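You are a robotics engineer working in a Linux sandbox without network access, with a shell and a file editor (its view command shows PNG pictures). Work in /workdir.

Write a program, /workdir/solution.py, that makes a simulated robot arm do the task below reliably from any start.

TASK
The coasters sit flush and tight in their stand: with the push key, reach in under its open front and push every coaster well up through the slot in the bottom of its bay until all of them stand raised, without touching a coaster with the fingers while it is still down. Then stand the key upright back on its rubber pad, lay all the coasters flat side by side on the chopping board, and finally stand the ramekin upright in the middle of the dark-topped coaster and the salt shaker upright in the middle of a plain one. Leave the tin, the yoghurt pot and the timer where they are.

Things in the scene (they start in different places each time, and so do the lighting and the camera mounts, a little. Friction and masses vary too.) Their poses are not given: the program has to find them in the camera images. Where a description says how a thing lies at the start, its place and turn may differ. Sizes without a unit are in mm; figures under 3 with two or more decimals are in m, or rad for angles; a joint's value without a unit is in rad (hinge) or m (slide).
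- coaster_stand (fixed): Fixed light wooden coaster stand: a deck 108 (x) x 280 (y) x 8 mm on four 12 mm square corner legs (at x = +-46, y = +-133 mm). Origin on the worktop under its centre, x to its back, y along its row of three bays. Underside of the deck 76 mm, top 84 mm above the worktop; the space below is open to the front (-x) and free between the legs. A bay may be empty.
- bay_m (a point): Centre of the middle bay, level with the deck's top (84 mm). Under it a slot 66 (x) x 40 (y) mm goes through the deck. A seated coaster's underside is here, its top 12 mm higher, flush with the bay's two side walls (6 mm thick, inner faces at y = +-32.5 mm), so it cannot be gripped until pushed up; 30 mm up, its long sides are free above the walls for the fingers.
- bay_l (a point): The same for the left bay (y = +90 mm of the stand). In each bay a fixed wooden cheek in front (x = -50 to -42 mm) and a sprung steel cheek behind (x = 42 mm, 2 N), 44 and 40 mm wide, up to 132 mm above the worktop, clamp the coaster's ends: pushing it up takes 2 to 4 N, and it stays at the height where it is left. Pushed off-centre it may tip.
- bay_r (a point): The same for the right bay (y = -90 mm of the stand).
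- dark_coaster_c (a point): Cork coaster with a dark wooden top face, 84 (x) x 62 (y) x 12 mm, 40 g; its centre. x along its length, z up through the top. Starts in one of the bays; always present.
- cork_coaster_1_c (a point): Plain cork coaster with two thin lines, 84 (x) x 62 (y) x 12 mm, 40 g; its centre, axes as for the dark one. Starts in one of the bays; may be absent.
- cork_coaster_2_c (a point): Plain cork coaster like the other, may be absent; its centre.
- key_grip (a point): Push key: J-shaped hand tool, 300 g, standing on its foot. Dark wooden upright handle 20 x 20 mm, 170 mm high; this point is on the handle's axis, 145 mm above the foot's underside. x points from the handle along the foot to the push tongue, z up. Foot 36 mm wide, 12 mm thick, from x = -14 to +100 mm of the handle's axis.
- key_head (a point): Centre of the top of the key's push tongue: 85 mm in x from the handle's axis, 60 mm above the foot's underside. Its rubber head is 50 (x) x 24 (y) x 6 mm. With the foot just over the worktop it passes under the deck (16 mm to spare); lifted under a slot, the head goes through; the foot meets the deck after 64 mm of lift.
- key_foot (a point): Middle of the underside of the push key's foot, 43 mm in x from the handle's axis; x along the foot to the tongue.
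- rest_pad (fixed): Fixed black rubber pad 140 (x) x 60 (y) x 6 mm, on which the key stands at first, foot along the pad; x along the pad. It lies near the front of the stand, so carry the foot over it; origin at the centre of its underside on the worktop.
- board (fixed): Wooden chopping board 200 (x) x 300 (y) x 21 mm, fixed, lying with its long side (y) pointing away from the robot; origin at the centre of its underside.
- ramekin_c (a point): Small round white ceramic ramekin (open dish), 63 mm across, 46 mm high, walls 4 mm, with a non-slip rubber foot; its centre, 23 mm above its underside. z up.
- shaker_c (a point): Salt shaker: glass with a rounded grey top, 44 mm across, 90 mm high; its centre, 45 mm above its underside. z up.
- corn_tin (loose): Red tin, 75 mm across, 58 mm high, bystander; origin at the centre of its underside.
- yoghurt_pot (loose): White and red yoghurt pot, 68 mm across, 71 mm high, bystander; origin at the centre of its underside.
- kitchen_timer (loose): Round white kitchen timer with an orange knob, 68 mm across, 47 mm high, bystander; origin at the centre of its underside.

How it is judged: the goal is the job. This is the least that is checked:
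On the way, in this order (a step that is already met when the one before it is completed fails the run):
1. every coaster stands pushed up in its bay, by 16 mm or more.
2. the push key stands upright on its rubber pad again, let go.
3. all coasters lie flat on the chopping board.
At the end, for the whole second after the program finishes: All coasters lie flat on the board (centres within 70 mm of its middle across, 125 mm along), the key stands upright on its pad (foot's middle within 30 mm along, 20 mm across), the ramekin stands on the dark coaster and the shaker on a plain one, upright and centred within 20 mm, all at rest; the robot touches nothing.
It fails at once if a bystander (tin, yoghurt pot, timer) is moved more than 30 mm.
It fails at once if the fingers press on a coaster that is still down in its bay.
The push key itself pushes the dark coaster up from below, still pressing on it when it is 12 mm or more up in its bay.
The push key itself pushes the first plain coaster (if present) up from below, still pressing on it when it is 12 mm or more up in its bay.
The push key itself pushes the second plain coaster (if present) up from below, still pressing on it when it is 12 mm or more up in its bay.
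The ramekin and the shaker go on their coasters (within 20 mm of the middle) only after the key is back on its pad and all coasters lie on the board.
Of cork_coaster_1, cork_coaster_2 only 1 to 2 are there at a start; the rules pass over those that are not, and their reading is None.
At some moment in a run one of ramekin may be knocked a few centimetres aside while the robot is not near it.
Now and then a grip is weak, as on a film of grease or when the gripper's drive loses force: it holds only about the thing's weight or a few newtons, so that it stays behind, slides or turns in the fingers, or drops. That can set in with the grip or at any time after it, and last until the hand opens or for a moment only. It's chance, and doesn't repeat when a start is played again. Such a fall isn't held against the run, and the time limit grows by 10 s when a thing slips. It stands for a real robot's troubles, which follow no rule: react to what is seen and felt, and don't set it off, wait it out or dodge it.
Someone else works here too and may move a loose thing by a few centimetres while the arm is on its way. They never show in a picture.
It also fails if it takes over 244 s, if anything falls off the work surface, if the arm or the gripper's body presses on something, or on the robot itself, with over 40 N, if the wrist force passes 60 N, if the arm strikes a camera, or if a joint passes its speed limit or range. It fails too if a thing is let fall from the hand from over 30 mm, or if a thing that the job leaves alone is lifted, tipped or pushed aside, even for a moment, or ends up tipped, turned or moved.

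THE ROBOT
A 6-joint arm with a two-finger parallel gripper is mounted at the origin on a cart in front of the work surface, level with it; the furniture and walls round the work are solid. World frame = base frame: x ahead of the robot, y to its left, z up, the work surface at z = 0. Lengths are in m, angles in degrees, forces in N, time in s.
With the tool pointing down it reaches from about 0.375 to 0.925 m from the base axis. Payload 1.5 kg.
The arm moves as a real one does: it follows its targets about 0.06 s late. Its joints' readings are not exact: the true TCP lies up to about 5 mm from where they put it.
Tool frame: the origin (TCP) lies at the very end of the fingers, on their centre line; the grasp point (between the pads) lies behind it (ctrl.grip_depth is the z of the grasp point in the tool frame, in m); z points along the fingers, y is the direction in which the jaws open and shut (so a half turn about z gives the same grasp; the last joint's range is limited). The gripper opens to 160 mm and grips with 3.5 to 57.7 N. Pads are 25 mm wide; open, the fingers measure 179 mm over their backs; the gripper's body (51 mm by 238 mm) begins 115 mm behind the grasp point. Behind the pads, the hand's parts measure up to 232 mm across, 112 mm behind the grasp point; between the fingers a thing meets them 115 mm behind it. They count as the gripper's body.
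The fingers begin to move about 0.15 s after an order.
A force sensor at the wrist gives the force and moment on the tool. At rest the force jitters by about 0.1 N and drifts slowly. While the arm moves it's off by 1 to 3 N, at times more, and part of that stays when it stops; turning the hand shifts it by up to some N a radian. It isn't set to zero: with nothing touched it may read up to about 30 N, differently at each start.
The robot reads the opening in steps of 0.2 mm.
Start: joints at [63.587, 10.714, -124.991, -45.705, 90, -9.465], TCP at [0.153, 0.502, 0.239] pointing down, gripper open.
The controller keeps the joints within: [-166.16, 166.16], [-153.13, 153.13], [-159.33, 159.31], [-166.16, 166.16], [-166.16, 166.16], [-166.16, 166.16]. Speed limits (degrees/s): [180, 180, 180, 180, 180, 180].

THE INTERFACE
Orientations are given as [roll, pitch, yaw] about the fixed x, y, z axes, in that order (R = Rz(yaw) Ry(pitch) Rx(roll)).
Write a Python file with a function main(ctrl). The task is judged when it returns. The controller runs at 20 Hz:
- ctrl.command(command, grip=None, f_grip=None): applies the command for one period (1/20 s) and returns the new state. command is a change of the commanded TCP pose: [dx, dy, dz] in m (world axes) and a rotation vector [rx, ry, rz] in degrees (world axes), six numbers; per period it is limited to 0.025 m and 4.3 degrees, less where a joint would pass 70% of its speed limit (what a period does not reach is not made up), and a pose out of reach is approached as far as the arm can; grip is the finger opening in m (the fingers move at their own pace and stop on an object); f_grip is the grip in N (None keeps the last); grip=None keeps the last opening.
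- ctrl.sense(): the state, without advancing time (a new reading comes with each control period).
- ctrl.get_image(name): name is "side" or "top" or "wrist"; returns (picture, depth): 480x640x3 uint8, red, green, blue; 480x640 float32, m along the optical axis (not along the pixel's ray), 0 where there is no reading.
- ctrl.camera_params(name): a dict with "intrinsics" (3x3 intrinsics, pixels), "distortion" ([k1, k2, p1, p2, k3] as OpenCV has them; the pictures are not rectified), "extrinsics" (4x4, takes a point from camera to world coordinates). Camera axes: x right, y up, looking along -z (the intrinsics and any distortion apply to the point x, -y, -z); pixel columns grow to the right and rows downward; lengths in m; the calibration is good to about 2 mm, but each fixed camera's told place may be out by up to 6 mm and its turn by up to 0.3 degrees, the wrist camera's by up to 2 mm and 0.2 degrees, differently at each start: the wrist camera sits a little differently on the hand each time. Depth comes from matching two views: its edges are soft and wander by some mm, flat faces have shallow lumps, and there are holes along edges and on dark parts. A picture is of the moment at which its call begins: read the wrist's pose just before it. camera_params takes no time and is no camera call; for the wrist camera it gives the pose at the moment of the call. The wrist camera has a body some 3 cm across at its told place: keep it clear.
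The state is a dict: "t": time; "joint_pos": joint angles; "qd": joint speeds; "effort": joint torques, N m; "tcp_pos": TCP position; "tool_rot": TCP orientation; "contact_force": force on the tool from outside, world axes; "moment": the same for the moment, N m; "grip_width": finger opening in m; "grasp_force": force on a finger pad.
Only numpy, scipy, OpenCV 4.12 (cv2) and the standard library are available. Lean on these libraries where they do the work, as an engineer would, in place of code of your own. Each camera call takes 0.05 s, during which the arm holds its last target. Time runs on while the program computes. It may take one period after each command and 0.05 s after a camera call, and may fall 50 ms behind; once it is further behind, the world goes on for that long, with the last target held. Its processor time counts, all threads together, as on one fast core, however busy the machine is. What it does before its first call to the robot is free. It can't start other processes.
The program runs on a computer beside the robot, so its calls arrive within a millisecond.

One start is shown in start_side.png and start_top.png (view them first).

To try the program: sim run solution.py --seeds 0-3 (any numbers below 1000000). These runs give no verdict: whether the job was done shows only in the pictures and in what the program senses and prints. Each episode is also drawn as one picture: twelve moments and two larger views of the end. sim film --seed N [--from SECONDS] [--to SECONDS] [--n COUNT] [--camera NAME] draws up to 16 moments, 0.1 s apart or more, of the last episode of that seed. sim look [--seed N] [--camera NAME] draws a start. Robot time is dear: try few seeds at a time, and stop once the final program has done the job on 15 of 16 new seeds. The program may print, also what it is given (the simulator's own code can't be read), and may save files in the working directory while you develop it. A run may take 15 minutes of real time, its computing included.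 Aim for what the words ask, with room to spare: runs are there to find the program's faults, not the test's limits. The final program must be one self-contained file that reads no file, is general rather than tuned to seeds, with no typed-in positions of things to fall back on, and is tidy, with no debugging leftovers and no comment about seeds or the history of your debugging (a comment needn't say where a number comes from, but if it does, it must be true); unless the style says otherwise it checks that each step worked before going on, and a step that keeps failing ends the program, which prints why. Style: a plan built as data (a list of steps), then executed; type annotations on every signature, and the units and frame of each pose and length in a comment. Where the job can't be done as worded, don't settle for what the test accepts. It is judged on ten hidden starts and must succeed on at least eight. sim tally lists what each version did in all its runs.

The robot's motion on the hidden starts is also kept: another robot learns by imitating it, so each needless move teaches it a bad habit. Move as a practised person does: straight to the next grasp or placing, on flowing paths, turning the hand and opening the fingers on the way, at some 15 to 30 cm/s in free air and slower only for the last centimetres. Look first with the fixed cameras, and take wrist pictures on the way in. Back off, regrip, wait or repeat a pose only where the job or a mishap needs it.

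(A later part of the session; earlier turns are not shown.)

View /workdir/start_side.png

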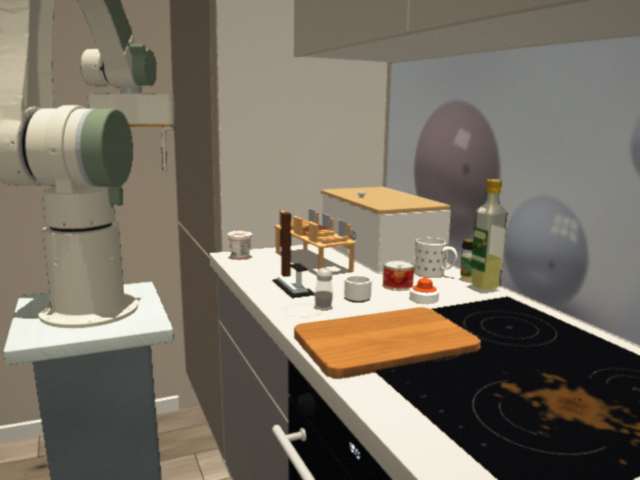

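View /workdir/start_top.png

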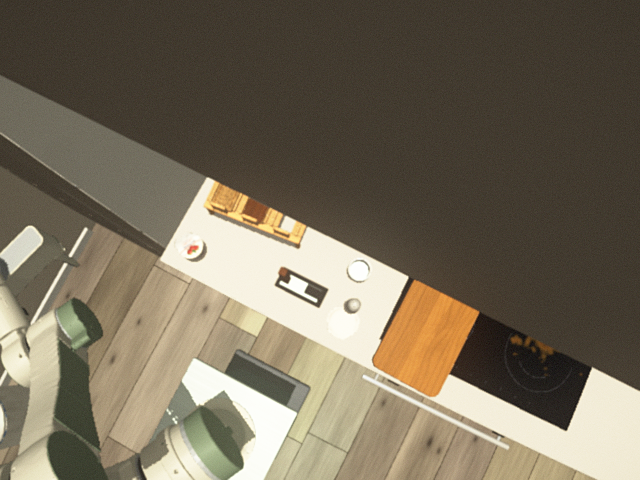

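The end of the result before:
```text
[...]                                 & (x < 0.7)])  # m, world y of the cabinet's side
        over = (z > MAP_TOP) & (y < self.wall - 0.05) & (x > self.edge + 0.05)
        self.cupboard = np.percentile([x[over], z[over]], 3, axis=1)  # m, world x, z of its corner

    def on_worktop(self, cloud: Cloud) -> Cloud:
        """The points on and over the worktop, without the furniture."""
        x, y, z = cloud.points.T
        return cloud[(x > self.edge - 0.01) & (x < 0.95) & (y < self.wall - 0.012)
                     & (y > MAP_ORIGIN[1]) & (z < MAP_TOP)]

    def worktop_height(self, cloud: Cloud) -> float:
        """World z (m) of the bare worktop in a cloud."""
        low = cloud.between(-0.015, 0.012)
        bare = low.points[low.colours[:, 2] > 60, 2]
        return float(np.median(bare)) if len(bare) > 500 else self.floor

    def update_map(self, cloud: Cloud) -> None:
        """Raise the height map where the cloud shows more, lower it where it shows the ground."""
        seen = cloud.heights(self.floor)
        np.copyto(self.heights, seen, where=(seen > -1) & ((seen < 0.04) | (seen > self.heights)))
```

```bash
cd /workdir && sed -n 620,1120p solution.py
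```

```bash
cd /workdir && sed -n 1120,1480p solution.py
```

```bash
cd /workdir && sed -n 1480,1760p solution.py
```

```text
        np.copyto(self.heights, seen, where=(seen > -1) & ((seen < 0.04) | (seen > self.heights)))

    def take_in(self, cloud: Cloud, carried: Thing | None) -> Cloud:
        """Bring the map up to date with a wrist cloud; gives its points over the worktop."""
        x, y, z = cloud.points.T
        side = y[(np.abs(y - self.wall) < 0.015) & (z > 0.085) & (x > self.edge + 0.03)]
        if len(side) > 300:
            self.wall = float(np.median(side))
        cloud = self.on_worktop(cloud)
        self.floor = self.worktop_height(cloud)
        self.update_map(cloud if carried is None else cloud[~self.shows(carried, cloud, 0.02)])
        cloud = cloud.between(self.floor + 0.0035, MAP_TOP)
        self.refine_board(cloud)
        return cloud

    @staticmethod
    def shows(thing: Thing, cloud: Cloud, gap: float) -> Array:
        """Which points lie within `gap` (m) of a thing."""
        local = to_local(thing.pose, cloud.points)
        near = np.all((local > thing.shape.low - gap) & (local < thing.shape.high + gap), axis=1)
        near[near] = thing.shape.distance(local[near]) < gap
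        return near

    def without_others(self, cloud: Cloud, thing: Thing) -> Cloud:
        """The points that the stand, the board, the pad and the coasters do not explain."""
        for other in (self.board, self.pad, self.stand, *self.coasters):
            if other is not thing and other.pose is not None:
                cloud = cloud[~self.shows(other, cloud, 0.004)]
        return cloud

    def refine_board(self, cloud: Cloud) -> None:
        """Shift the board so that it covers all that the cloud shows of its top."""
        top = cloud.between(self.floor + BOARD.high[2] - 0.003, self.floor + BOARD.high[2] + 0.003)
        local = to_local(self.board.pose, top.points[top.woody()])
        local = local[np.all(np.abs(local[:, :2]) < BOARD.high[:2] + 0.025, axis=1)]
        if len(local) > 1500:
            low, middle, high = np.percentile(local, [0.2, 50, 99.8], axis=0)
            x, y, _ = np.maximum(high - BOARD.high, 0) + np.minimum(low - BOARD.low, 0)
            self.board.pose = compose(self.board.pose, pose_at(x, y, middle[2] - BOARD.high[2]))

    def find_board(self, cloud: Cloud) -> None:
        """Find the board: the largest wooden face at its height."""
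        level = cloud.between(0.015, 0.028)
        wood = level[level.woody()]
        seen = (wood.heights(0) > 0).view(np.uint8)
        solid = cv2.morphologyEx(seen, cv2.MORPH_CLOSE, np.ones((3, 3)))
        solid = cv2.morphologyEx(solid, cv2.MORPH_OPEN, np.ones((11, 11)))  # without stray points
        for clump in wood[solid[cells(wood.points)] > 0].clumps(3):
            centre, heading, sides = rectangle(clump.points)
            if np.allclose(sides, 2 * BOARD.high[:2], atol=0.05):
                self.board.pose = pose_at(*centre, 0, heading)
                return
        raise Mishap("the board is not to be seen")

    def find_stand(self, cloud: Cloud) -> None:
        """Find the stand: the wood at its deck's height, near where it was seen before."""
        level = cloud.between(0.07, 0.14)
        clumps = level[level.woody()].clumps(6)
        if not clumps or len(clumps[0]) < 300:
            raise Mishap("the stand is not to be seen")
        points = clumps[0].points
        if self.stand.pose is None:
            centre, heading, _ = rectangle(points)
            self.stand.pose = pose_at(*centre, 0, half_turn(heading + np.pi / 2))
        self.stand.pose[2] = self.floor
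        shifts = lattice(np.arange(-3, 4) * 0.007, np.arange(-5, 6) * 0.008, [0],
                         np.radians([-4, 0, 4]), [0], [0])  # changes of its pose
        guess = best_guess(STAND, points, self.stand.pose + shifts)
        guess, _ = fit(STAND, points[::len(points) // 1000 + 1], guess, LEVEL)
        x, y, z = np.abs(to_local(guess, level.points)).T  # m, stand's frame
        edges = level.points[(x < 0.064) & (y < 0.148) & ((x > 0.047) | (y > 0.133) | (z > 0.104))]
        # The fit may have laid the outer face of a cheek on the inner one, so try either side.
        shifts = lattice(np.arange(-4, 5) * 0.002, [0], [0], np.radians([-1.5, 0, 1.5]), [0], [0])
        guess = best_guess(STAND, edges, guess + shifts)
        self.stand.pose, _ = fit(STAND, edges[::len(edges) // 1400 + 1], guess, UPRIGHT)

    def find_key(self, cloud: Cloud, radius: float) -> bool:
        """Find the standing key within `radius` (m) of where it was: its handle by its colour and
        by standing alone, then where its foot points.
        """
        level = cloud.between(self.floor + 0.142, self.floor + 0.19)
        handle = level[level.reddish()]
        if self.key.pose is not None:
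            handle = handle.around(self.key.pose, radius + 0.015)
        red, tall = ((part.heights(self.floor) > 0).astype(np.float32) for part in (handle, level))
        crowd = cv2.blur(tall, (22, 22)) - cv2.blur(tall, (11, 11)) / 4
        best = np.unravel_index(np.argmax(cv2.blur(red, (6, 6)) - 5 * crowd), MAP_SHAPE)
        handle = handle.around(MAP_ORIGIN + np.array(best) * CELL, 0.02)
        if len(handle) < 15:
            return False
        centre = np.mean(np.percentile(handle.points[:, :2], [5, 95], axis=0), axis=0)
        base = np.clip(np.percentile(handle.points[:, 2], 90) - KEY.high[2],
                       self.floor, self.floor + PAD.high[2])  # m, world z of its foot
        near = self.without_others(cloud.around(centre, 0.125).between(base + 0.006, MAP_TOP),
                                   self.key)
        steel = near.points[~near.woody()]
        yaws = np.arange(-np.pi, np.pi, 0.1)
        if self.key.pose is not None:  # the deck may hide its foot, and it has not turned far
            yaws = self.key.pose[3] + yaws[np.abs(yaws) < np.pi / 4]
        telling = np.r_[steel[::len(steel) // 150 + 1], handle.points[::len(handle) // 50 + 1]]
        guess = best_guess(KEY, telling, np.array([pose_at(*centre, base, yaw) for yaw in yaws]))
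        pose, support = fit(KEY, near.points, guess, UPRIGHT)
        if support < 60:
            return False
        self.key.pose = pose
        return True

    def find_pad(self, cloud: Cloud) -> None:
        """Find the black pad under the key; where it does not show whole, go by the key's foot."""
        foot = raised(compose(self.key.pose, KEY_FOOT), -PAD.high[2])
        low = cloud.around(foot, 0.13).between(-1, self.floor + 0.009)
        black = low.points[low.colours.max(1) < 85]
        if self.pad.pose is None:
            self.pad.pose = foot
        if len(black) < 100:
            return
        shifts = lattice(np.arange(-4, 5) * 0.008, np.arange(-4, 5) * 0.006, [0],
                         np.radians(np.arange(-15, 16, 5)), [0], [0])  # poses in the foot's frame
        guess = best_guess(PAD, black, compose(foot, shifts))
        black = black[PAD.distance(to_local(guess, black)) < 0.008]
        centre, heading, sides = rectangle(black)
        if np.allclose(sides, 2 * PAD.high[:2], atol=0.009):
            self.pad.pose = pose_at(*centre, np.median(black[:, 2]) - PAD.high[2],
                                    foot[3] + half_turn(heading - foot[3]))

    def find_seated_coasters(self, cloud: Cloud) -> None:
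        """See which bays hold a coaster and which of them is the dark one."""
        x, y, z = to_local(self.stand.pose, cloud.points).T  # m, stand's frame
        tops = {bay: cloud[(np.abs(x) < 0.03) & (np.abs(y - bay) < 0.016)
                           & (np.abs(z - WALL_TOP) < 0.005)] for bay in BAYS}
        redness = {bay: top.redness() for bay, top in tops.items() if len(top) > 60}
        if len(redness) < 2:
            raise Mishap("fewer than two coasters are to be seen in the stand")
        self.dark_from = np.average(sorted(redness.values())[-2:], weights=(0.7, 0.3))
        for bay in redness:
            dark = redness[bay] > self.dark_from
            name = "dark coaster" if dark else f"plain coaster from bay {BAYS.index(bay) + 1}"
            seat = compose(self.stand.pose, pose_at(0, bay, DECK_TOP))
            self.coasters.append(Coaster(name, COASTER, seat, bay=bay, dark=dark))

    def find_coaster(self, coaster: Coaster, cloud: Cloud, radius: float,
                     eye: Array | None = None) -> bool:
        """Find a coaster within `radius` (m) of where it was; for `eye` see coaster_pose."""
        near = cloud.around(coaster.pose, radius + 0.055)
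        near = self.without_others(near[near.woody()], coaster)
        poses = [coaster_pose(clump.points, coaster.pose[3], eye)
                 for clump in near.clumps() if len(clump) > 100]
        poses = [pose for pose in poses if pose is not None]
        if poses:
            coaster.pose = poses[np.argmin([np.hypot(*(p - coaster.pose)[:2]) for p in poses])]
        return bool(poses)

    def spots(self, thing: Thing, heights: Array, radius: float) -> list[Array]:
        """Rough poses of a standing round thing in a height map, one for each surface that it may
        be on, within `radius` (m) of where it was.
        """
        allowed = ~(footprint(self.stand.pose, STAND.low, STAND.high, 0.006)
                    | footprint(self.key.pose, KEY.low, KEY.high))
        heights = heights * allowed
        surfaces = [(0.0, ~footprint(self.board.pose, BOARD.low, BOARD.high, -0.01))]  # m, cells
        if thing.pose is not None:
            allowed &= footprint(levelled(thing.pose), np.zeros(3), np.zeros(3), radius)
            board = footprint(self.board.pose, BOARD.low, BOARD.high, 0.035)
            surfaces += [(BOARD.high[2], board), (BOARD.high[2] + COASTER.high[2], board)]
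        matches = [(*spot_round(thing.shape, heights - level, allowed & area), level)
                   for level, area in surfaces if (allowed & area).any()]
        least = 0.38 if thing.pose is None else 0.2  # a first guess needs the better score
        return [pose_at(*xy, self.floor + level) for score, xy, level in matches if score > least]

    def blocker(self) -> Thing | None:
        """The ramekin or the shaker, if it stands where the key has yet to go under a bay."""
        lanes = np.zeros(MAP_SHAPE, bool)
        for coaster in self.coasters:
            if not coaster.pushed:
                key = compose(self.stand.pose, pose_at(-KEY_HEAD[0], coaster.bay))
                lanes |= footprint(key, KEY.low, KEY.high, 0.004)
        lanes &= ~(footprint(self.stand.pose, STAND.low, STAND.high, 0.012)
                   | footprint(self.key.pose, KEY.low, KEY.high, 0.012))
        if np.count_nonzero(self.heights[lanes] > 0.025) > 1:
            for thing in (self.ramekin, self.shaker):
                for pose in self.spots(thing, self.heights, 0.15)[:1]:
                    if (lanes & footprint(pose, thing.shape.low, thing.shape.high)).any():
                        thing.pose = pose
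                        return thing
        return None

    def find_round(self, thing: Thing, cloud: Cloud, radius: float) -> bool:
        """Find the standing ramekin or shaker within `radius` (m) of where it was."""
        best, steps = 0.0, np.arange(-3, 4) * 0.002  # m
        shifts = lattice(steps, steps, [0], [0], [0], [0])
        for guess in self.spots(thing, cloud.heights(self.floor), radius):
            near = cloud.around(guess, thing.shape.radius + 0.008)
            near = near[~near.woody() & ~self.shows(self.stand, near, 0.004)]
            near = near.between(self.floor + 0.008, MAP_TOP)
            points = near.points[::len(near) // 600 + 1]
            if len(points) < 60:
                continue
            # The fit may lay the outer face of a wall on the inner one, so try either side.
            start = best_guess(thing.shape, points, guess + shifts)
            pose, support = fit(thing.shape, points, start, POSITION)
            if thing is self.ramekin and 0 < support < 0.9 * len(points):
                leaning, more = fit(thing.shape, points, pose, LEANING)
                if more > 1.1 * support and tilt(leaning) < STEEPEST:
                    pose, support = leaning, more
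            grounded = abs(pose[2] - guess[2]) < 0.006 or tilt(pose) > 0.1
            if grounded and support > max(60, 0.72 * len(points), best * len(points)):
                best, thing.pose = support / len(points), pose
            if best > 0.9:
                break
        return best > 0

    def find(self, thing: Thing, cloud: Cloud, radius: float = 0.07) -> bool:
        """Find a loose thing that is not in the hand within `radius` (m) of where it was."""
        if thing is self.key:
            return self.find_key(cloud, radius)
        if isinstance(thing, Coaster):
            return self.find_coaster(thing, cloud, radius)
        return self.find_round(thing, cloud, radius)

    def follow(self, thing: Thing, cloud: Cloud, hand: Array, width: float) -> bool:
        """Find a thing near where it ought to be, between the jaws, `width` (m) apart, of the hand
        at pose `hand`.
        """
        near = cloud[self.shows(thing, cloud, 0.035)]
        near = near[np.abs(to_local(hand, near.points)[:, 1]) < width / 2 + 0.003]
        if isinstance(thing, Coaster):
            return self.find_coaster(thing, near, 0.03)
        near = near[near.reddish() if thing is self.key else ~near.woody()]  # the key's handle
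        points = self.without_others(near[::len(near) // 1500 + 1], thing).points
        if len(points) < 60:
            return False
        free = PIVOTING if thing is self.key else SLIDING  # a slight tilt matters only to the key
        pose, support = fit(thing.shape, points, thing.pose, free, hand)
        if support < 0.85 * len(points):
            slips = lattice((0, -0.01, 0.01), [0], np.arange(-10, 3) * 0.006, [0],
                            np.radians(np.arange(-40, 41, 8)), [0])  # poses in the hand frame
            guesses = compose(hand, compose(slips, compose(invert(hand), thing.pose)))
            guess = best_guess(thing.shape, points, guesses)
            other = fit(thing.shape, points, guess, PIVOTING, hand)
            if other[1] > 1.1 * support:
                pose, support = other
        if support < 0.5 * len(points):
            return False
        thing.pose = pose
        return True

    def resting_pose(self, thing: Thing) -> Array | None:
        """The pose in which a held thing could be stood down about where it is, if it could."""
        pose = pose_at(*thing.pose[:2], self.floor, thing.pose[3])
        if thing is self.key:
            head = compose(thing.pose, KEY_HEAD)
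            for bay in BAYS:  # a head that has gone up through a slot comes down through its middle
                slot = compose(self.stand.pose, pose_at(0, bay, DECK_TOP))
                if np.hypot(*(head - slot)[:2]) < 0.035 and head[2] > slot[2] - 0.01:
                    pose[:2] += (slot - compose(pose, KEY_HEAD))[:2]
        cover = footprint(pose, thing.shape.low, thing.shape.high)
        if thing is self.key:
            if compose(pose, KEY_FOOT)[0] < self.edge + 0.015 or thing.pose[2] > self.floor + 0.07:
                return None
            cover &= ~footprint(self.stand.pose, STAND.low, STAND.high, 0.012)
            if (cover & footprint(self.pad.pose, PAD.low, PAD.high, -CELL / 2)).any():
                return raised(pose, self.pad.pose[2] + PAD.high[2] - self.floor)
        return pose if np.mean(self.heights[cover] > 0.014) < 0.05 else None

    def recheck(self, coaster: Coaster, cloud: Cloud, eye: Array) -> None:
        """Find a partly hidden coaster, seen from `eye` (m, world frame), on the board; it is lost
        if bare board shows where it was.
        """
        top = coaster.pose[2] + COASTER.high[2]  # m, world z
        if not self.find_coaster(coaster, cloud.between(top - 0.004, top + 0.004), 0.08, eye):
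            local = to_local(coaster.pose, cloud.around(coaster.pose, 0.05).points)
            coaster.lost = np.sum(np.all(np.abs(local) < [0.037, 0.026, 0.003], axis=1)) > 60

    def dark_side_down(self, thing: Thing, cloud: Cloud) -> bool:
        """Whether a thing is the dark coaster and shows its cork side."""
        return (isinstance(thing, Coaster) and thing.dark and not self.in_bay(thing)
                and cloud[self.shows(thing, cloud, 0.003)].redness() < self.dark_from)

    def in_bay(self, coaster: Coaster) -> bool:
        """Whether a coaster is between the cheeks of its bay."""
        x, y, z = to_local(self.stand.pose, coaster.pose[:3])  # m, stand's frame
        return abs(x) < 0.012 and abs(y - coaster.bay) < 0.04 and 0.07 < z < 0.135

    def erase(self, thing: Thing) -> None:
        """Take a thing off the height map."""
        self.heights[footprint(thing.pose, thing.shape.low, thing.shape.high, 0.006)] = 0


# ---------------------------------------------------------------------------------------- planning

CARRY_HEIGHT = 0.011  # m, key's foot over the worktop: midway between the pad and the deck
PUSH_LIFT = 0.035  # m that a coaster is pushed up
WALL_GAP = 0.006  # m kept between the gripper's body and the cabinet


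class Space:
    """The level distance from any point to the nearest obstacle at its height."""

    def __init__(self, scene: Scene, ignored: Thing | None = None) -> None:
        self.scene = scene
        stand = scene.stand.pose
        high = scene.heights > 0.014
        speck = cv2.blur(high.astype(np.float32), (5, 5)) < 0.18
        tops = np.where(high & ~speck, scene.heights, -1.0)  # m over the worktop
        if ignored is not None:
            tops[footprint(ignored.pose, ignored.shape.low, ignored.shape.high, 0.006)] = -1
        if ignored is not scene.key and not scene.key.lost:
            for centre, half in zip(KEY.centres, KEY.halves):
                part = footprint(scene.key.pose, centre - half, centre + half)
                tops[part] = np.maximum(tops[part], centre[2] + half[2] + PAD.high[2])
        tops[footprint(stand, STAND.low, STAND.high, 0.012)] = -1
        for leg in np.array(LEGS) / 1000:
            tops[footprint(stand, leg[0::2], leg[1::2])] = DECK_TOP
        deck = footprint(stand, STAND.low, STAND.high)
        cabinet_row, cabinet_column = cells(np.array([scene.edge, scene.wall]))
        tops[cabinet_row:, cabinet_column:] = np.inf
        bottoms = np.r_[np.arange(-0.005, 0.2, 0.01), 0.225, 0.26, 0.36, scene.cupboard[1] - 0.008]
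        self.layer_of_mm = np.searchsorted(bottoms, np.arange(1000) / 1000 + 1e-4) - 1
        self.layers = np.empty((len(bottoms), *MAP_SHAPE), np.float32)  # m
        for layer, bottom in zip(self.layers, bottoms):
            blocked = tops > bottom - 0.008
            if 0.07 < bottom < STAND.high[2] + 0.008:
                blocked |= deck
            if bottom == bottoms[-1]:
                blocked[cells(scene.cupboard)[0]:] = True
            steps = cv2.distanceTransform((~blocked).view(np.uint8), cv2.DIST_L2, 5)  # cells
            layer[:] = (steps - 0.5) * CELL

    def clearance(self, xyz: Array, angles: Array, probes: Array) -> Array:
        """Room (m) round `probes` (m, hand frame), the hand at `xyz` (m) and `angles` (rad)."""
        arms = probes @ np.swapaxes(rotation(angles).as_matrix(), -1, -2)
        points = xyz[:, None].astype(np.float32) + arms.astype(np.float32)
        height = points[..., 2] - self.scene.stand.pose[2]  # m over the worktop
        millimetres = np.clip((height * 1000).astype(np.int32), 0, 999)
        room = self.layers[(self.layer_of_mm[millimetres], *cells(points))].min(1)
        return np.minimum(room, 2 * reach_margin(xyz, angles))

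    def room(self, poses: Array, probes: Array) -> Array:
        """Room (m) round `probes` (m, hand frame) at each of the hand poses."""
        return self.clearance(poses[:, :3], poses[:, 3:], probes)

    def arch(self, start: Array, goal: Array, probes: Array, rise: float = 0.0) -> Array:
        """The shortest clear curve of hand poses that bulges up (by `rise` m or more) or aside."""
        t = np.linspace(0, 1, 26)[:, None]
        progress = t ** 3 * (10 - 15 * t + 6 * t ** 2)
        line = start + progress * (goal - start)
        way = (goal - start)[:2]  # m, world frame
        length = np.linalg.norm(way)
        aside = 4 * progress * (1 - progress) * pose_at(-way[1], way[0]) / max(length, 1e-6)
        first = (1 - progress - (1 - t) ** 5) * pose_at(z=1)
        second = (progress - t ** 5) * pose_at(z=1)
        ends = self.room(np.array([start, goal]), probes)
        wanted = np.minimum(0.02, np.minimum(ends[0] + 0.2 * length * progress,
                                             ends[1] + 0.2 * length * (1 - progress)))[:, 0] - 0.004
        lifts = np.array([0, 0.02, 0.045, 0.075, 0.11, 0.16]) + min(rise, length / 3)  # m
        bulges = lattice(lifts, lifts, np.array([0, -1, 1, -2, 2, -3, 3]) * min(0.04, length / 6))
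        curves = line + np.tensordot(bulges, np.array([first, second, aside]), 1)
        lengths = np.linalg.norm(np.diff(curves[..., :3], axis=1), axis=2).sum(1)
        fallback, most = None, 0.0
        for batch in np.split(np.argsort(lengths), [8, 40, 120]):
            room = self.room(curves[batch].reshape(-1, 6), probes).reshape(len(batch), -1)
            clear = np.all(room >= wanted, axis=1)
            if clear.any():
                return curves[batch[clear.argmax()], 1:]
            tightest = np.where(wanted > 0, room, np.inf).min(1)
            if tightest.max() > most:
                fallback, most = curves[batch[tightest.argmax()], 1:], tightest.max()
        if fallback is None:
            raise Mishap("there is no clear way for the hand")
        return fallback


class KeyRouter:
    """Finds low, clear ways for the upright key. Its places are [x, y, z, yaw], stand's frame."""

    LEVELS = (CARRY_HEIGHT, 0.06, 0.105, 0.148)  # m, heights at which the foot may travel
    SCALE = np.array([1, 1, 1.5, 0.09])  # what a m or a rad of each part of a place costs
    ROOMY, TIGHT = 0.016, 0.003  # m of room: as much as is wanted, as little as will do

    def __init__(self, space: Space, grasp: Array) -> None:
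        """`grasp` is the hand's pose in the key's frame."""
        self.space, self.grasp, self.stand = space, grasp, space.scene.stand.pose
        self.probes = np.r_[BODY_PROBES, finger_probes(0.02), to_local(grasp, PROBES[KEY])]

    def place(self, key_pose: Array) -> Array:
        """The place of a key pose."""
        return compose(invert(self.stand), key_pose)[:4]

    def hand_poses(self, places: Array) -> Array:
        """The hand poses that hold the key at `places`."""
        yaw = places[:, 3] + self.stand[3]
        x, y, z = self.grasp[:3]
        poses = np.tile(self.grasp, (len(places), 1))
        cos, sin = np.cos(yaw), np.sin(yaw)
        poses[:, :3] = to_outer(self.stand, places[:, :3]) + np.c_[
            x * cos - y * sin, x * sin + y * cos, np.full_like(yaw, z)]
        poses[:, 3] += yaw
        return poses

    def room(self, places: Array) -> Array:
        """Room (m) round key and hand; a foot near the worktop's edge counts as tight."""
        poses = self.hand_poses(places)
        same_turn = np.ptp(places[:, 3]) == 0
        room = self.space.clearance(poses[:, :3], poses[0, 3:] if same_turn else poses[:, 3:],
                                    self.probes)
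        foot = (to_outer(self.stand, places[:, :3])[:, 0]
                + KEY_FOOT[0] * np.cos(places[:, 3] + self.stand[3]))  # m, world x
        return np.minimum(room, np.maximum(foot - self.space.scene.edge, 2 * self.TIGHT))

    def under(self, bay: float) -> Array:
        """The place with the head under a bay's slot; turned a little only if that makes room."""
        shifts = lattice((0, 0.003, -0.003), np.radians([0, 4, -4, 8, -8]))  # m along x, rad
        shift, yaw = shifts.T
        places = np.c_[shift - KEY_HEAD[0] * np.cos(yaw), bay - KEY_HEAD[0] * np.sin(yaw),
                       np.full_like(yaw, CARRY_HEIGHT), yaw]
        merit = np.minimum(self.room(places), 0.007) - 0.5 * np.abs(shift) - 0.02 * np.abs(yaw)
        return places[np.argmax(merit)]

    def route(self, start: Array, goal: Array, breathe: Callable[[], None]) -> tuple[Array, Array]:
        """Hand poses from one place to another, and the speeds (m/s) up to them: less where the
        arm is nearly folded or the foot is about to come down. Calls `breathe` now and then.
        """
        places = np.linspace(start, goal, 30)
        room = self.room(places)
        if room.min() < max(self.TIGHT, min(room[0], room[-1], self.ROOMY) - CELL):
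            places = self.pull_taut(self.search(start, goal, breathe), breathe)
        poses = self.hand_poses(places)
        speeds = KEY_SPEED * np.clip(0.65 + 12 * reach_margin(poses[:, :3], poses[:, 3:]), 0.65, 1)
        legs = np.diff(poses[:, :3], axis=0, prepend=poses[:1, :3])  # m
        sinking = np.maximum(-legs[:, 2], 1e-6) / (np.linalg.norm(legs, axis=1) + 1e-6)
        return poses, np.minimum(speeds, (TOUCH_SPEED + 2 * places[:, 2]) / sinking)

    def search(self, start: Array, goal: Array, breathe: Callable[[], None]) -> Array:
        """The cheapest chain of places on a grid."""
        low, high = np.minimum(start, goal), np.maximum(start, goal)
        axes = [np.arange(-0.205, max(high[0] + 0.06, 0), 0.01),
                np.arange(min(round(low[1], 2) - 0.08, -0.3), max(high[1] + 0.08, 0.15), 0.01),
                np.array(self.LEVELS), np.arange(low[3] // 0.2 - 1, high[3] // 0.2 + 3) * 0.2]
        grid = np.stack(np.meshgrid(*axes, indexing="ij"), axis=-1)
        room = np.empty(grid.shape[:-1])
        for turn in range(len(axes[3])):
            room[..., turn] = self.room(grid[..., turn, :].reshape(-1, 4)).reshape(room.shape[:-1])
            if turn % 3 == 2:
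                breathe()
        places, index = grid.reshape(-1, 4), np.arange(room.size).reshape(room.shape)
        free = room.ravel() > self.TIGHT
        toll = 1 + 6 * np.maximum(1 - room.ravel() / self.ROOMY, 0) ** 2 + 12 * places[:, 2]
        edges = []
        for move in ((1, 0, 0, 0), (0, 1, 0, 0), (1, 1, 0, 0), (1, -1, 0, 0), (0, 0, 1, 0),
                     (0, 0, 0, 1)):
            here, there = (index[tuple(slice(max(-way * m, 0), size - max(way * m, 0))
                                       for m, size in zip(move, room.shape))].ravel()
                           for way in (1, -1))
            usable = free[here] & free[there]
            here, there = here[usable], there[usable]
            length = np.linalg.norm((places[here] - places[there]) * self.SCALE, axis=1)
            edges.append((length * (toll[here] + toll[there]), here, there))
        breathe()
        cost, here, there = map(np.concatenate, zip(*edges))
        first, node = (np.argmin(np.linalg.norm((places - end) * self.SCALE, axis=1) + ~free)
                       for end in (start, goal))
        _, previous = dijkstra(sparse.csr_matrix((cost, (here, there)), shape=(room.size,) * 2),
                               directed=False, indices=first, return_predecessors=True)
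        breathe()
        chain = [goal, places[node]]
        while node != first:
            node = previous[node]
            if node < 0:
                raise Mishap("there is no clear way for the key")
            chain.append(places[node])
        return np.array([start, *chain[::-1]])

    def pull_taut(self, chain: Array, breathe: Callable[[], None]) -> Array:
        """Straighten a chain of places as far as that costs no room."""
        along = np.r_[0, np.cumsum(np.linalg.norm(np.diff(chain, axis=0) * self.SCALE, axis=1))]
        even = np.linspace(0, along[-1], 32)
        places = np.column_stack([np.interp(even, along, part) for part in chain.T])
        parts = np.r_[np.ones((1, 4)), 1 - np.eye(4), np.eye(4)][:, None]
        for sweep in range(60):
            inner = places[1:-1]
            pull = 0.8 * ((places[:-2] + places[2:]) / 2 - inner)
            pull[inner[:, 2] < CARRY_HEIGHT + 0.001, 2] = 0
            options = np.r_[inner + parts * pull, inner[None]]
            room = self.room(options.reshape(-1, 4)).reshape(options.shape[:2])
            allowed = room >= np.minimum(room[-1], self.ROOMY)
            gain = np.linalg.norm((options - inner) * self.SCALE, axis=2)
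            places[1:-1] = options[np.argmax(np.where(allowed, gain, -1), 0), np.arange(len(inner))]
            if sweep % 20 == 19:
                breathe()
        return places


@dataclass
class Grip:
    """How a thing is to be taken."""
    hand: Array  # hand pose in the thing's frame
    width: float  # m, the thing between the pads
    opening: float  # m, the fingers on the way in and out
    force: float  # N
```

```text

KEY_OPENING, NARROW_OPENING = 0.046, 0.034  # m, fingers round the handle: as a rule; if cramped
# Hand poses in the key's frame, best first, and the margin (m) to the cabinet and to the arm's
# reach that each should have. With the jaws along the foot the key cannot pivot under load.
KEY_GRASPS = [(pose_at(z=z, yaw=np.radians(yaw), pitch=np.radians(lean)), margin)
              for z, yaw, lean, margin in (
                  (0.100, 90, 0, 0.015),
                  (0.105, 90, -7, 0.010), (0.115, 90, -12, 0.008),  # leaning off the cabinet
                  (0.125, 90, 8, 0.012), (0.140, 90, 10, 0.005),  # for a stand near the robot
                  (0.140, 90, 0, 0.003), (0.140, 90, 20, 0.003), (0.100, 0, 15, 0.005))]


def grip_for_key(scene: Scene, space: Space) -> Grip:
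    """The first grasp with which the hand has room at the key and along the bays."""
    bays = [coaster.bay for coaster in scene.coasters] or BAYS
    row = [compose(scene.stand.pose, pose_at(-KEY_HEAD[0], y, CARRY_HEIGHT))
           for y in np.linspace(min(bays), max(bays), 5)]
    keys = np.array([scene.key.pose, *row])  # poses that the key will take
    lacking = []  # m
    for grasp, wanted in KEY_GRASPS:
        hands = compose(keys, grasp)
        widest = max(to_outer(hand, BODY_PROBES)[:, 1].max() for hand in hands[[0, -1]])
        margin = min(scene.wall - widest, reach_margin(hands[:, :3], hands[:, 3:]).min())
        lacking.append(max(wanted - margin, 0))
    grasp = KEY_GRASPS[np.argmin(lacking)][0]
    roomy = space.room(compose(scene.key.pose, grasp)[None], finger_probes(KEY_OPENING))[0] > 0.004
    return Grip(grasp, 0.02, KEY_OPENING if roomy else NARROW_OPENING, 50.0)


def grip_for_coaster(scene: Scene, space: Space, coaster: Coaster) -> Grip:
    """Pinch a coaster by its edges: across its width and square to it, unless the cabinet, its
    own tilt or its neighbours call for a lean or for a grip across its length.
    """
    corners = to_outer(coaster.pose, lattice(*zip(COASTER.low, COASTER.high)))  # m, world frame
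    centre, in_bay = corners.mean(0), scene.in_bay(coaster)
    ground = scene.stand.pose[2] + WALL_TOP if in_bay else corners[:, 2].min()  # m, world z
    across_length = -np.copysign(np.pi / 2, coaster.pose[3])  # rad
    best, least = None, np.inf
    for turn in (0.0,) if in_bay else (0.0, across_length):
        square = compose(coaster.pose, pose_at(yaw=turn))
        for lean in np.radians([0, 3, 6, 9, 12, 15, 18, 21, 24, -6, -12, -18]):
            hand = pose_at(*centre, *square[3:5], square[5] + lean)
            local = to_local(hand, corners)  # m, hand frame
            width = np.ptp(local[:, 1])
            shift = min(0.035 * lean, 0.01) if in_bay and lean > 0 else 0.0  # m, off the cabinet
            opening = width + 0.015 + 2 * shift
            hand = compose(hand, pose_at(0, -shift, local[1::2, 2].min() - 0.009))
            shallow = max(ground + 0.001 - to_outer(hand, finger_probes(opening))[:, 2].min(), 0)
            hand = raised(hand, shallow)
            into_wall = to_outer(hand, BODY_PROBES)[:, 1].max() + WALL_GAP - scene.wall  # m
            cost = (shallow + 0.01 * abs(lean) + 0.002 * abs(turn) + 3 * max(into_wall, 0)
                    + 0.05 * max(abs(hand[5]) - 0.4, 0))
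            if not in_bay:
                cost += max(0.004 - space.room(hand[None], finger_probes(opening))[0], 0)
            if cost < least:
                best, least = Grip(compose(invert(coaster.pose), hand), width, opening, 20.0), cost
    return best


def roomiest(space: Space, hands: Array, opening: float, yaw: float) -> tuple[int, float]:
    """Which of the hand poses has room at `opening` (m) with the least turn from `yaw` (rad), and
    how much (m).
    """
    room = space.room(hands, np.r_[BODY_PROBES, finger_probes(opening)])
    best = int(np.argmax(np.minimum(room, 0.014) - 0.003 * np.abs(hands[:, 3] - yaw)))
    return best, room[best]


TURNS = np.radians(np.arange(-100, 101, 10))  # rad, world yaws of the hand at a round thing
# The fingertips' height over a round thing's underside and its width there (m), best first.
ROUND_GRASPS = {RAMEKIN: [(0.012, 0.063)], SHAKER: [(0.018, 0.044), (0.062, 0.032)]}


def grip_for_round(space: Space, thing: Thing, yaw: float) -> Grip:
    """Take the ramekin or the shaker low and from straight above, unless there is no room for that;
    the hand is now turned to `yaw` (rad).
    """
    chosen, most = None, 0.0
    for lean, (height, width) in product(np.radians([0, 20, -20]), ROUND_GRASPS[thing.shape]):
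        opening = width + 0.018  # m
        grasps = np.array([pose_at(z=height, yaw=turn - thing.pose[3], pitch=lean)
                           for turn in (yaw, *TURNS)])  # hand poses in the thing's frame
        best, room = roomiest(space, compose(thing.pose, grasps), opening, yaw)
        if room > most:
            chosen, most = Grip(grasps[best], width, opening, 25.0), room
        if most > 0.005:
            break
    if chosen is None:
        raise Mishap(f"there is no room for the hand at the {thing.name}")
    return chosen


def parking_spot(scene: Scene, thing: Thing) -> Array:
    """The nearest roomy pose for a round thing on the worktop between the stand and the board."""
    spots = lattice(np.arange(scene.edge + 0.08, scene.cupboard[0] + 0.04, 0.01),
                    np.arange(scene.board.pose[1], scene.stand.pose[1] + STAND.low[1] - 0.04, 0.01),
                    [scene.floor], [0], [0], [0])
    room = Space(scene, thing).room(spots, lattice([0], [0], (0.01, 0.08))) - thing.shape.radius
    best = np.argmax(np.minimum(room, 0.035) - 0.05 * np.hypot(*(spots - thing.pose)[:, :2].T))
    if room[best] < 0.01:
        raise Mishap(f"there is no free place for the {thing.name}")
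    return spots[best]


def choose_grip(scene: Scene, space: Space, thing: Thing, yaw: float) -> Grip:
    """How to take a thing, with the hand now turned to `yaw` (rad)."""
    if thing is scene.key:
        return grip_for_key(scene, space)
    if isinstance(thing, Coaster):
        return grip_for_coaster(scene, space, thing)
    return grip_for_round(space, thing, yaw)


# ----------------------------------------------------------------------------------------- the job

PICK_HOVER, PLACE_HOVER = 0.04, 0.03  # m over a thing's top or its place at the last look
LOOK_HEIGHT = 0.22  # m, world z of the TCP for a wide look
SLIP = 0.0035  # m that a held thing may seem to have moved in the fingers
POSE_SCALE = np.array([1, 1, 1, 0.05, 0.05, 0.05])  # m that a m or a rad of a pose counts for


class Job:
    """The skills that the steps of the plan are made of."""

    def __init__(self, ctrl: Any) -> None:
        self.ctrl, self.arm = ctrl, Arm(ctrl)
        self.wrist = Camera(ctrl, "wrist", 2)
        self.scene = Scene([Camera(ctrl, name, 1).cloud() for name in ("side", "top")])
        self.held: Thing | None = None
        self.grip: Grip | None = None  # of the held thing, or of the one to be taken
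        self.seen_from = self.arm.pose  # hand pose at the last wrist picture
        self.origins: dict[Thing, Array] = {}  # the pose at which each thing was first taken
        self.inspected = False

    def look(self) -> Cloud:
        """Take a wrist picture without stopping; gives its points other than hand and worktop."""
        self.arm.state = self.ctrl.sense()
        self.seen_from, half = self.arm.pose, self.arm.width / 2
        cloud = self.wrist.cloud()
        x, y, z = to_local(self.seen_from, cloud.points).T  # m, hand frame
        fingers = (z > -0.006) & (np.abs(y) > half - 0.0035) & (np.abs(y) < half + 0.03)
        body = (z > 0.1) & (np.abs(y) < BODY_HALF + 0.01)
        if self.held is not None:
            self.held.pose = compose(self.seen_from, invert(self.grip.hand))
        cloud = self.scene.take_in(cloud[~((fingers | body) & (np.abs(x) < 0.032))], self.held)
        self.arm.breathe()
        return cloud

    def probes(self) -> Array:
        """Points (m, hand frame) that stand for the hand and what it holds."""
        hand = np.r_[BODY_PROBES, finger_probes(self.arm.width)]
        if self.held is None:
            return np.r_[hand, finger_probes(self.grip.opening)]
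        return np.r_[hand, to_local(self.grip.hand, PROBES[self.held.shape])]

    def travel(self, space: Space, goal: Array, rise: float = 0.02) -> None:
        """Queue a clear curve to a hand pose, slowing towards its end."""
        curve = space.arch(self.arm.end, goal, self.probes(), rise)
        to_go = np.linalg.norm(curve[:, :3] - goal[:3], axis=1)  # m
        self.arm.add(curve, np.minimum(NEAR_SPEED + 2 * to_go, FREE_SPEED))

    def hover_pose(self, thing: Thing) -> Array:
        """The hand pose from which the hand comes straight down on a thing."""
        hand = compose(thing.pose, self.grip.hand)
        return raised(hand, thing.pose[2] + thing.shape.high[2] + PICK_HOVER - hand[2])

    def search(self, thing: Thing) -> None:
        """Look for a lost thing from high over where it was last known, then from beside that."""
        scene, (x, y) = self.scene, thing.pose[:2]
        view = pose_at(np.clip(x, scene.edge + 0.12, scene.cupboard[0]),
                       min(y, scene.wall - BODY_HALF - 0.03), LOOK_HEIGHT)
        for shift in (pose_at(), pose_at(-0.06, -0.06)):
            self.travel(Space(scene), view + shift)
            self.arm.finish(early=3)
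            cloud = self.look()
            if scene.find(thing, cloud, 0.3) and not scene.dark_side_down(thing, cloud):
                thing.lost = False
                return
        raise Mishap(f"the {thing.name} is not to be seen the right way up")

    def pick(self, thing: Thing) -> None:
        """Take a thing, aiming again from a wrist picture on the way down."""
        arm, scene = self.arm, self.scene
        if thing.pose is None:
            spots = scene.spots(thing, scene.heights, 0)
            thing.pose = spots[0] if spots else (scene.stand.pose + scene.board.pose) / 2
            thing.lost = not spots
        if thing.lost:
            self.search(thing)
        for _ in range(4):
            space = Space(scene, thing)
            self.grip = choose_grip(scene, space, thing, arm.end[3])
            arm.breathe()
            retreat = len(arm.queue)  # periods until the fingers are clear of what they let go
            self.travel(Space(scene), self.hover_pose(thing))
            arm.run(left=len(arm.queue) - retreat)
            arm.opening = self.grip.opening
            aim = compose(thing.pose, self.grip.hand)
            arm.run(left=arm.add([aim], NEAR_SPEED * (1 + 4 * (arm.end[2] - aim[2]))) - 2)
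            self.see(thing)
            if isinstance(thing, Coaster):
                self.grip = choose_grip(scene, space, thing, aim[3])
                arm.opening = self.grip.opening
            hand = compose(thing.pose, self.grip.hand)
            blocked = (thing.shape in ROUND_GRASPS
                       and Space(scene, thing).room(hand[None], self.probes())[0] < 0)
            if np.linalg.norm((hand - aim) * POSE_SCALE) < 0.014 and not blocked:
                arm.steer(hand, 3)
                break
            arm.queue.clear()
            arm.add([raised(arm.end, 0.01)], NEAR_SPEED)
        else:
            raise Mishap(f"the hand cannot be brought down on the {thing.name}")
        self.take(thing)

    def see(self, thing: Thing) -> None:
        """Find a thing that is not in the hand in a new wrist picture."""
        cloud = self.look()
        if not self.scene.find(thing, cloud):
            thing.lost = True
            raise Mishap(f"the {thing.name} is not where it should be")
        if thing is self.scene.key and thing not in self.origins:
            self.scene.find_pad(cloud)

    def take(self, thing: Thing) -> None:
        """Close the fingers on a thing as the hand arrives, and check that they hold it."""
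        arm = self.arm
        arm.finish(early=4)
        arm.close(self.grip.force)
        if abs(arm.width - self.grip.width) > (0.0013 if thing is self.scene.key else 0.005):
            thing.lost = True
            raise Mishap(f"the fingers closed to {arm.width * 1000:.0f} mm on the {thing.name}")
        self.scene.erase(thing)
        self.origins.setdefault(thing, levelled(thing.pose))
        self.inspected = False
        in_hand = compose(invert(arm.pose), thing.pose)  # its pose in the hand frame
        middle = to_outer(in_hand, np.array([0, 0, thing.shape.high[2] / 2]))  # m, hand frame
        in_hand[1] -= middle[1]  # the jaws centre what they hold
        self.held, self.grip.hand, arm.held_width = thing, invert(in_hand), arm.width

    def slip(self, cloud: Cloud) -> float:
        """How far (m) the held thing is seen to have moved in the fingers; if it has, the grip is
        corrected.
        """
        thing, probes = self.held, PROBES[self.held.shape]
        expected = to_outer(thing.pose, probes)  # m, world frame
        self.scene.follow(thing, cloud, self.seen_from, self.arm.width)
        moved = np.linalg.norm(to_outer(thing.pose, probes) - expected, axis=1).max()
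        if moved > SLIP:
            self.grip.hand = compose(invert(thing.pose), self.seen_from)
        return moved

    def let_go(self, opening: float) -> None:
        """End the queued descent and open the fingers to `opening` (m)."""
        thing = self.held
        self.arm.land()
        thing.pose, self.held = compose(self.arm.pose, invert(self.grip.hand)), None
        self.arm.release(opening)

    def set_down(self, rise: float) -> None:
        """Let go, start a retreat to `rise` (m) over the thing and see where it stands."""
        arm, thing = self.arm, self.held
        self.let_go(min(self.grip.opening, self.grip.width + 0.026))
        arm.add([raised(arm.end, thing.pose[2] + thing.shape.high[2] + rise - arm.end[2])],
                KEY_SPEED)
        arm.tick()
        self.see(thing)

    def check_grip(self, cloud: Cloud) -> None:
        """Make sure that the held thing sits in the fingers as it did."""
        if self.slip(cloud) > SLIP:
            raise Mishap(f"the {self.held.name} has slipped in the fingers")

    def carry_on(self) -> None:
        """Move on for one period, unless the grip is slack and the thing could be stood down."""
        arm, thing = self.arm, self.held
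        arm.tick()
        if arm.slack > 2 and not isinstance(thing, Coaster):
            thing.pose = compose(arm.pose, invert(self.grip.hand))
            if self.scene.resting_pose(thing) is not None:
                raise Mishap(f"the grip on the {thing.name} has gone slack")

    def lift_key(self) -> KeyRouter:
        """Have the key in the hand at its carrying height; gives a router for it."""
        arm, scene = self.arm, self.scene
        if self.held is not scene.key:
            self.pick(scene.key)
        key = compose(arm.end, invert(self.grip.hand))
        lift = scene.stand.pose[2] + CARRY_HEIGHT - key[2]  # m
        if lift > 0.002:
            arm.add([raised(arm.end, lift)], NEAR_SPEED / 2)
            arm.tighten_corner()
        return KeyRouter(Space(scene, scene.key), self.grip.hand)

    def carry_key(self, router: KeyRouter, goal: Array, rise: float, speed: float) -> None:
        """Carry the key to a place (see KeyRouter), check it there and start it on a vertical
        move of `rise` (m) at `speed` (m/s).
        """
        arm = self.arm
        start = router.place(compose(arm.end, invert(self.grip.hand)))
        arm.add(*router.route(start, goal, arm.breathe))
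        arm.lifts.clear()
        arm.tighten_corner(3)
        left = max(arm.add([raised(arm.end, rise)], speed) - 2, 0)
        while len(arm.queue) > left:
            self.carry_on()
            if len(arm.queue) > left + 8 and arm.feels_lighter():
                self.check_grip(self.look())
        self.check_grip(self.look())

    # The steps, each with the test of whether it is done.

    def survey(self) -> None:
        """Head for the key, passing where the wrist camera sees the whole stand."""
        arm, scene = self.arm, self.scene
        space = Space(scene)
        self.grip = grip_for_key(scene, space)
        arm.opening = KEY_OPENING
        hover, (x, y) = self.hover_pose(scene.key), scene.stand.pose[:2]
        view = pose_at(np.clip(hover[0] - 0.03, x - 0.14, x),
                       min(np.clip(hover[1] + 0.08, y - 0.11, y + 0.11), scene.wall - 0.16),
                       LOOK_HEIGHT + 0.01)
        self.travel(space, view, rise=0)
        before = len(arm.queue)
        self.travel(space, hover, rise=0)
        arm.run(left=max(len(arm.queue) - before - 2, 0))
        cloud = self.look()
        scene.find_stand(cloud[~scene.shows(scene.key, cloud, 0.015)])
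        arm.breathe()
        scene.find_seated_coasters(cloud)
        if scene.find(scene.key, cloud):
            scene.find_pad(cloud)
        arm.cut_short(2)

    def surveyed(self) -> bool:
        """Whether the coasters are known."""
        return bool(self.scene.coasters)

    def clear_way(self) -> None:
        """Move what stands in the key's way aside, first putting the key down if it is in hand."""
        if self.held is self.scene.key:
            self.return_key()
        thing = self.held or self.scene.blocker()
        if thing is not None:
            self.park(thing, parking_spot(self.scene, thing))

    def way_is_clear(self) -> bool:
        """Whether the key can get under every coaster that is still down."""
        if all(coaster.pushed for coaster in self.scene.coasters):
            return True
        return self.held in (None, self.scene.key) and self.scene.blocker() is None

    def push_up(self, coaster: Coaster) -> None:
        """Bring the key under a coaster, push it up, see how it stands and come down again."""
        arm, scene = self.arm, self.scene
        router = self.lift_key()
        stroke = DECK_TOP + PUSH_LIFT - KEY_HEAD[2] - CARRY_HEIGHT  # m
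        place = router.under(coaster.bay)
        self.carry_key(router, place, stroke, 0.7 * NEAR_SPEED)
        arm.finish(early=2)
        cloud = self.look()
```

```text
        cloud = self.look()
        if scene.find(coaster, cloud, 0.01):
            seat = compose(scene.stand.pose, pose_at(0, coaster.bay, DECK_TOP))
            offset = (coaster.pose - seat)[:3]  # m, world frame
            coaster.pushed = offset[2] > PUSH_LIFT - 0.007
            if coaster.pushed and 0.006 < np.hypot(*offset[:2]) < 0.015:
                scene.stand.pose[:2] += 0.7 * offset[:2]  # the coaster shows where its slot is
        self.check_grip(cloud)
        low = router.hand_poses(place[None])[0]
        arm.add([raised(low, stroke - 0.012), low], NEAR_SPEED)
        arm.tighten_corner()
        if not coaster.pushed:
            raise Mishap(f"the {coaster.name} is not seen well raised")

    def is_pushed(self, coaster: Coaster) -> bool:
        """Whether a coaster has been seen raised."""
        return coaster.pushed

    def return_key(self) -> None:
        """Stand the key in the middle of its pad."""
        scene = self.scene
        router = self.lift_key()
        rest = compose(raised(scene.pad.pose, PAD.high[2]), invert(KEY_FOOT))  # the key's pose
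        drop = CARRY_HEIGHT - PAD.high[2]  # m
        self.carry_key(router, router.place(raised(rest, drop)), 0.0005 - drop, TOUCH_SPEED / 2)
        self.set_down(0.02)

    def key_is_back(self) -> bool:
        """Whether the key stands free on its pad."""
        key, pad = self.scene.key, self.scene.pad
        if self.held is key or key.lost:
            return False
        x, y, z, yaw = compose(invert(pad.pose), compose(key.pose, KEY_FOOT))[:4]  # pad's frame
        return abs(x) < 0.02 and abs(y) < 0.012 and abs(z - PAD.high[2]) < 0.004 and abs(yaw) < 0.3

    def carry_over(self, thing: Thing, base: Thing, spot: Array) -> None:
        """Stand a thing at `spot`, a pose in the frame of `base`, and see how it stands."""
        arm, scene = self.arm, self.scene
        if self.held is not thing:
            self.pick(thing)
        taken_at = arm.end[2]  # m, world z
        in_bay = isinstance(thing, Coaster) and scene.in_bay(thing)
        rise = scene.stand.pose[2] + STAND.high[2] - thing.pose[2] if in_bay else 0.0  # m
        arm.add([raised(arm.end, max(rise, 0) + 0.018)], NEAR_SPEED)
        space = Space(scene, thing)
        yaw = self.placing_yaw(space, base, spot)
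        self.travel(space, raised(self.placing_pose(base, spot, yaw), PLACE_HOVER))
        while arm.queue and arm.pose[2] < taken_at + 0.008:
            self.carry_on()
        if isinstance(thing, Coaster):  # it may settle in the fingers, and cannot be stood down
            self.slip(self.look())
        else:
            self.check_grip(self.look())
        hand = self.placing_pose(base, spot, yaw)
        arm.steer(raised(hand, PLACE_HOVER), max(len(arm.queue), 1))
        left = self.queue_descent(hand) - 2
        while len(arm.queue) > left:
            self.carry_on()
        cloud = self.look()
        self.slip(cloud)
        if isinstance(base, Coaster):
            scene.recheck(base, cloud, self.wrist.eye)
            if not self.lies_on_board(base):
                raise Mishap(f"the {base.name} no longer lies where it should")
        hand = self.placing_pose(base, spot, yaw)
        if np.linalg.norm((hand - arm.end) * POSE_SCALE) > 0.006:
            arm.queue.clear()
            arm.add([raised(hand, 0.02)], NEAR_SPEED)
            self.queue_descent(hand)
        arm.steer(hand, 3)
        fingers = finger_probes(arm.width + 0.01)
        if Space(scene, thing).room(raised(hand, 0.028)[None], fingers)[0] < 0:
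            raise Mishap(f"something is in the way of the {thing.name}")
        self.set_down(0.04 if thing is scene.ramekin else 0.02)

    def queue_descent(self, hand: Array) -> int:
        """Queue a descent to a hand pose, slow for the last millimetres; gives its periods."""
        return self.arm.add([raised(hand, 0.005), hand], np.array([NEAR_SPEED, TOUCH_SPEED]))

    def placing_yaw(self, space: Space, base: Thing, spot: Array) -> float:
        """The hand's yaw (rad) for setting down: along the row for a coaster, else with room."""
        if isinstance(self.held, Coaster):
            return base.pose[3]
        turns = np.r_[self.arm.end[3], TURNS]
        hands = np.tile(raised(self.placing_pose(base, spot, 0), 0.01), (len(turns), 1))
        hands[:, 3] = turns
        best, room = roomiest(space, hands, self.grip.opening, turns[0])
        if room < 0:
            raise Mishap(f"there is no room for the hand over the {base.name}")
        return turns[best]

    def placing_pose(self, base: Thing, spot: Array, yaw: float) -> Array:
        """The hand pose, turned to `yaw` (rad), that brings the held thing lowest over `spot` of
        `base`: with the thing level, unless a leaning finger would then land first.
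        """
        goal, shape = compose(base.pose, spot)[:3], self.held.shape  # m, world frame
        in_hand = invert(self.grip.hand)  # its pose in the hand frame
        lowest = np.r_[to_outer(in_hand, PROBES[shape]),
                       finger_probes(self.grip.width + 0.02) - [0, 0, 0.0015]]
        options = []
        for share in (1, 0.75, 0.5, 0.25, 0):
            hand = pose_at(0, 0, 0, yaw, self.grip.hand[4], share * self.grip.hand[5])
            middle = to_outer(hand, in_hand[:3])
            hand[:3] = goal - [*middle[:2], to_outer(hand, lowest)[:, 2].min() - 0.0005]
            options.append((hand[2] + middle[2], hand))
        return options[np.argmin([height for height, _ in options])][1]

    def park(self, thing: Thing, pose: Array) -> None:
        """Stand the ramekin or the shaker at a pose on the worktop."""
        self.carry_over(thing, Thing("worktop", BOARD, pose), pose_at())

    def lay(self, coaster: Coaster, along: float) -> None:
        """Lay a coaster on the board's centre line, `along` (m) from its middle. A thing that is
        on it or on its way to it is first put back where it came from.
        """
        for thing in (self.scene.ramekin, self.scene.shaker):
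            if thing is self.held or (thing in self.origins
                                      and np.hypot(*(thing.pose - coaster.pose)[:2]) < 0.07):
                self.park(thing, self.origins[thing])
        self.carry_over(coaster, self.scene.board, pose_at(along, 0, BOARD.high[2]))

    def lies_on_board(self, coaster: Coaster) -> bool:
        """Whether a coaster lies flat and well within the board."""
        pose = compose(invert(self.scene.board.pose), coaster.pose)  # board's frame
        return (self.held is not coaster and not coaster.lost and tilt(pose) < 0.08
                and abs(pose[0]) < 0.117 and abs(pose[1]) < 0.055
                and abs(pose[2] - BOARD.high[2]) < 0.005)

    def stand_on(self, thing: Thing, coaster: Coaster) -> None:
        """Stand the ramekin or the shaker in the middle of a coaster."""
        self.carry_over(thing, coaster, pose_at(z=COASTER.high[2]))

    def stands_on(self, thing: Thing, coaster: Coaster) -> bool:
        """Whether a thing stands free in the middle of a coaster."""
        if self.held is thing or thing.lost or thing.pose is None:
            return False
        x, y, z = to_local(coaster.pose, thing.pose[:3])  # m, coaster's frame
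        return np.hypot(x, y) < 0.012 and abs(z - COASTER.high[2]) < 0.006

    def recover(self) -> None:
        """After a mishap: stop, ease off, and get to where the step can start again."""
        arm, thing = self.arm, self.held
        if thing is not None and arm.held_width - arm.width > 0.004:
            thing.pose = levelled(compose(arm.pose, invert(self.grip.hand)))
            thing.lost, self.held = True, None
            arm.opening, arm.held_width = self.grip.opening, None
        arm.ease_off()
        if self.held is None:
            if arm.state["grasp_force"] > 1 and arm.width > 0.008:
                arm.release(self.grip.opening)
            arm.add([raised(arm.end, np.clip(LOOK_HEIGHT - arm.end[2], 0, 0.06))], KEY_SPEED)
        elif not isinstance(thing, Coaster):
            self.regrip()

    def regrip(self) -> None:
        """Stand the held thing down where it is, if that is safe, and take it afresh."""
        arm, scene, thing = self.arm, self.scene, self.held
        self.slip(self.look())
        rest = scene.resting_pose(thing)
        if rest is None:
            return
        hand = self.off_wall(compose(rest, self.grip.hand))
        height = thing.pose[2] - rest[2]  # m
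        if height > 0.008:
            arm.add([raised(hand, height), raised(hand, 0.006)], NEAR_SPEED / 2)
        arm.add([hand], TOUCH_SPEED / 2)
        self.let_go(self.grip.width + 0.014)
        if not scene.follow(thing, self.look(), self.seen_from, arm.width):
            thing.lost = True
            raise Mishap(f"the {thing.name} is not where it was stood down")
        self.grip = choose_grip(scene, Space(scene, thing), thing, arm.end[3])
        arm.add([self.off_wall(compose(thing.pose, self.grip.hand))], NEAR_SPEED)
        self.take(thing)

    def off_wall(self, hand: Array) -> Array:
        """A hand pose, moved away from the cabinet if the hand or its camera would touch that."""
        excess = to_outer(hand, BODY_PROBES)[:, 1].max() + WALL_GAP - self.scene.wall  # m
        return hand - pose_at(y=max(excess, 0))

    def inspect(self, settings: Sequence[tuple[Thing, Coaster]]) -> None:
        """Come to rest clear of everything and see that the things stand on their coasters."""
        self.arm.finish()
        cloud = self.look()
        for thing, coaster in settings:
            thing.lost = not self.scene.find(thing, cloud)
            if not self.stands_on(thing, coaster):
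                self.scene.recheck(coaster, cloud, self.wrist.eye)
        self.inspected = True

    def is_inspected(self) -> bool:
        """Whether nothing has been handled since the last inspection."""
        return self.inspected


# ---------------------------------------------------------------------------------------- the plan

ATTEMPTS = 6  # times that a step may be tried
COASTER_PITCH = 0.1  # m between the coasters' middles on the board


@dataclass(eq=False)
class Step:
    """A skill and the test of whether it is done."""
    title: str
    act: Callable[[], None]
    done: Callable[[], bool]
    attempts: int = 0


def build_plan(job: Job) -> list[Step]:
    """The steps of the job for the coasters that the survey has found."""
    scene = job.scene
    dark = next(coaster for coaster in scene.coasters if coaster.dark)
    plain = [coaster for coaster in scene.coasters if not coaster.dark]
    row = [*plain[1:], dark, plain[0]]  # on the board, away from the robot
    settings = [(scene.shaker, plain[0]), (scene.ramekin, dark)]  # what may get knocked goes last
    along = {coaster: COASTER_PITCH * (i - (len(row) - 1) / 2)  # m, x in the board's frame
             for i, coaster in enumerate(row)}
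    return [
        Step("clear the key's way", job.clear_way, job.way_is_clear),
        *(Step(f"push up the {c.name}", partial(job.push_up, c), partial(job.is_pushed, c))
          for c in reversed(scene.coasters)),
        Step("stand the key on its pad", job.return_key, job.key_is_back),
        *(Step(f"lay the {c.name} on the board", partial(job.lay, c, along[c]),
               partial(job.lies_on_board, c)) for c in scene.coasters),
        *(Step(f"stand the {thing.name} on the {c.name}", partial(job.stand_on, thing, c),
               partial(job.stands_on, thing, c))
          for thing, c in settings),
        Step("inspect the result", partial(job.inspect, settings), job.is_inspected),
    ]


def execute(job: Job, plan: Sequence[Step]) -> None:
    """Always do the first step that is not done; a step that keeps failing ends the job."""
    trouble: Mishap | None = None
    while step := next((step for step in plan if not step.done()), None):
        step.attempts += 1
        if step.attempts > ATTEMPTS:
            raise Mishap(f"could not {step.title}: {trouble or 'its check kept failing'}")
        try:
            if trouble is not None:
                job.recover()
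            print(f"{job.arm.state['t']:6.1f} s  {step.title}")
            step.act()
            trouble = None
        except Mishap as mishap:
            trouble = mishap
            print(f"{job.arm.state['t']:6.1f} s  mishap: {mishap}")


def main(ctrl: Any) -> None:
    """Do the job, or say why it could not be done."""
    try:
        job = Job(ctrl)
        execute(job, [Step("survey the stand on the way to the key", job.survey, job.surveyed)])
        execute(job, build_plan(job))
        print(f"{job.arm.state['t']:6.1f} s  done")
    except Mishap as mishap:
        print(f"stopped: {mishap}")
```

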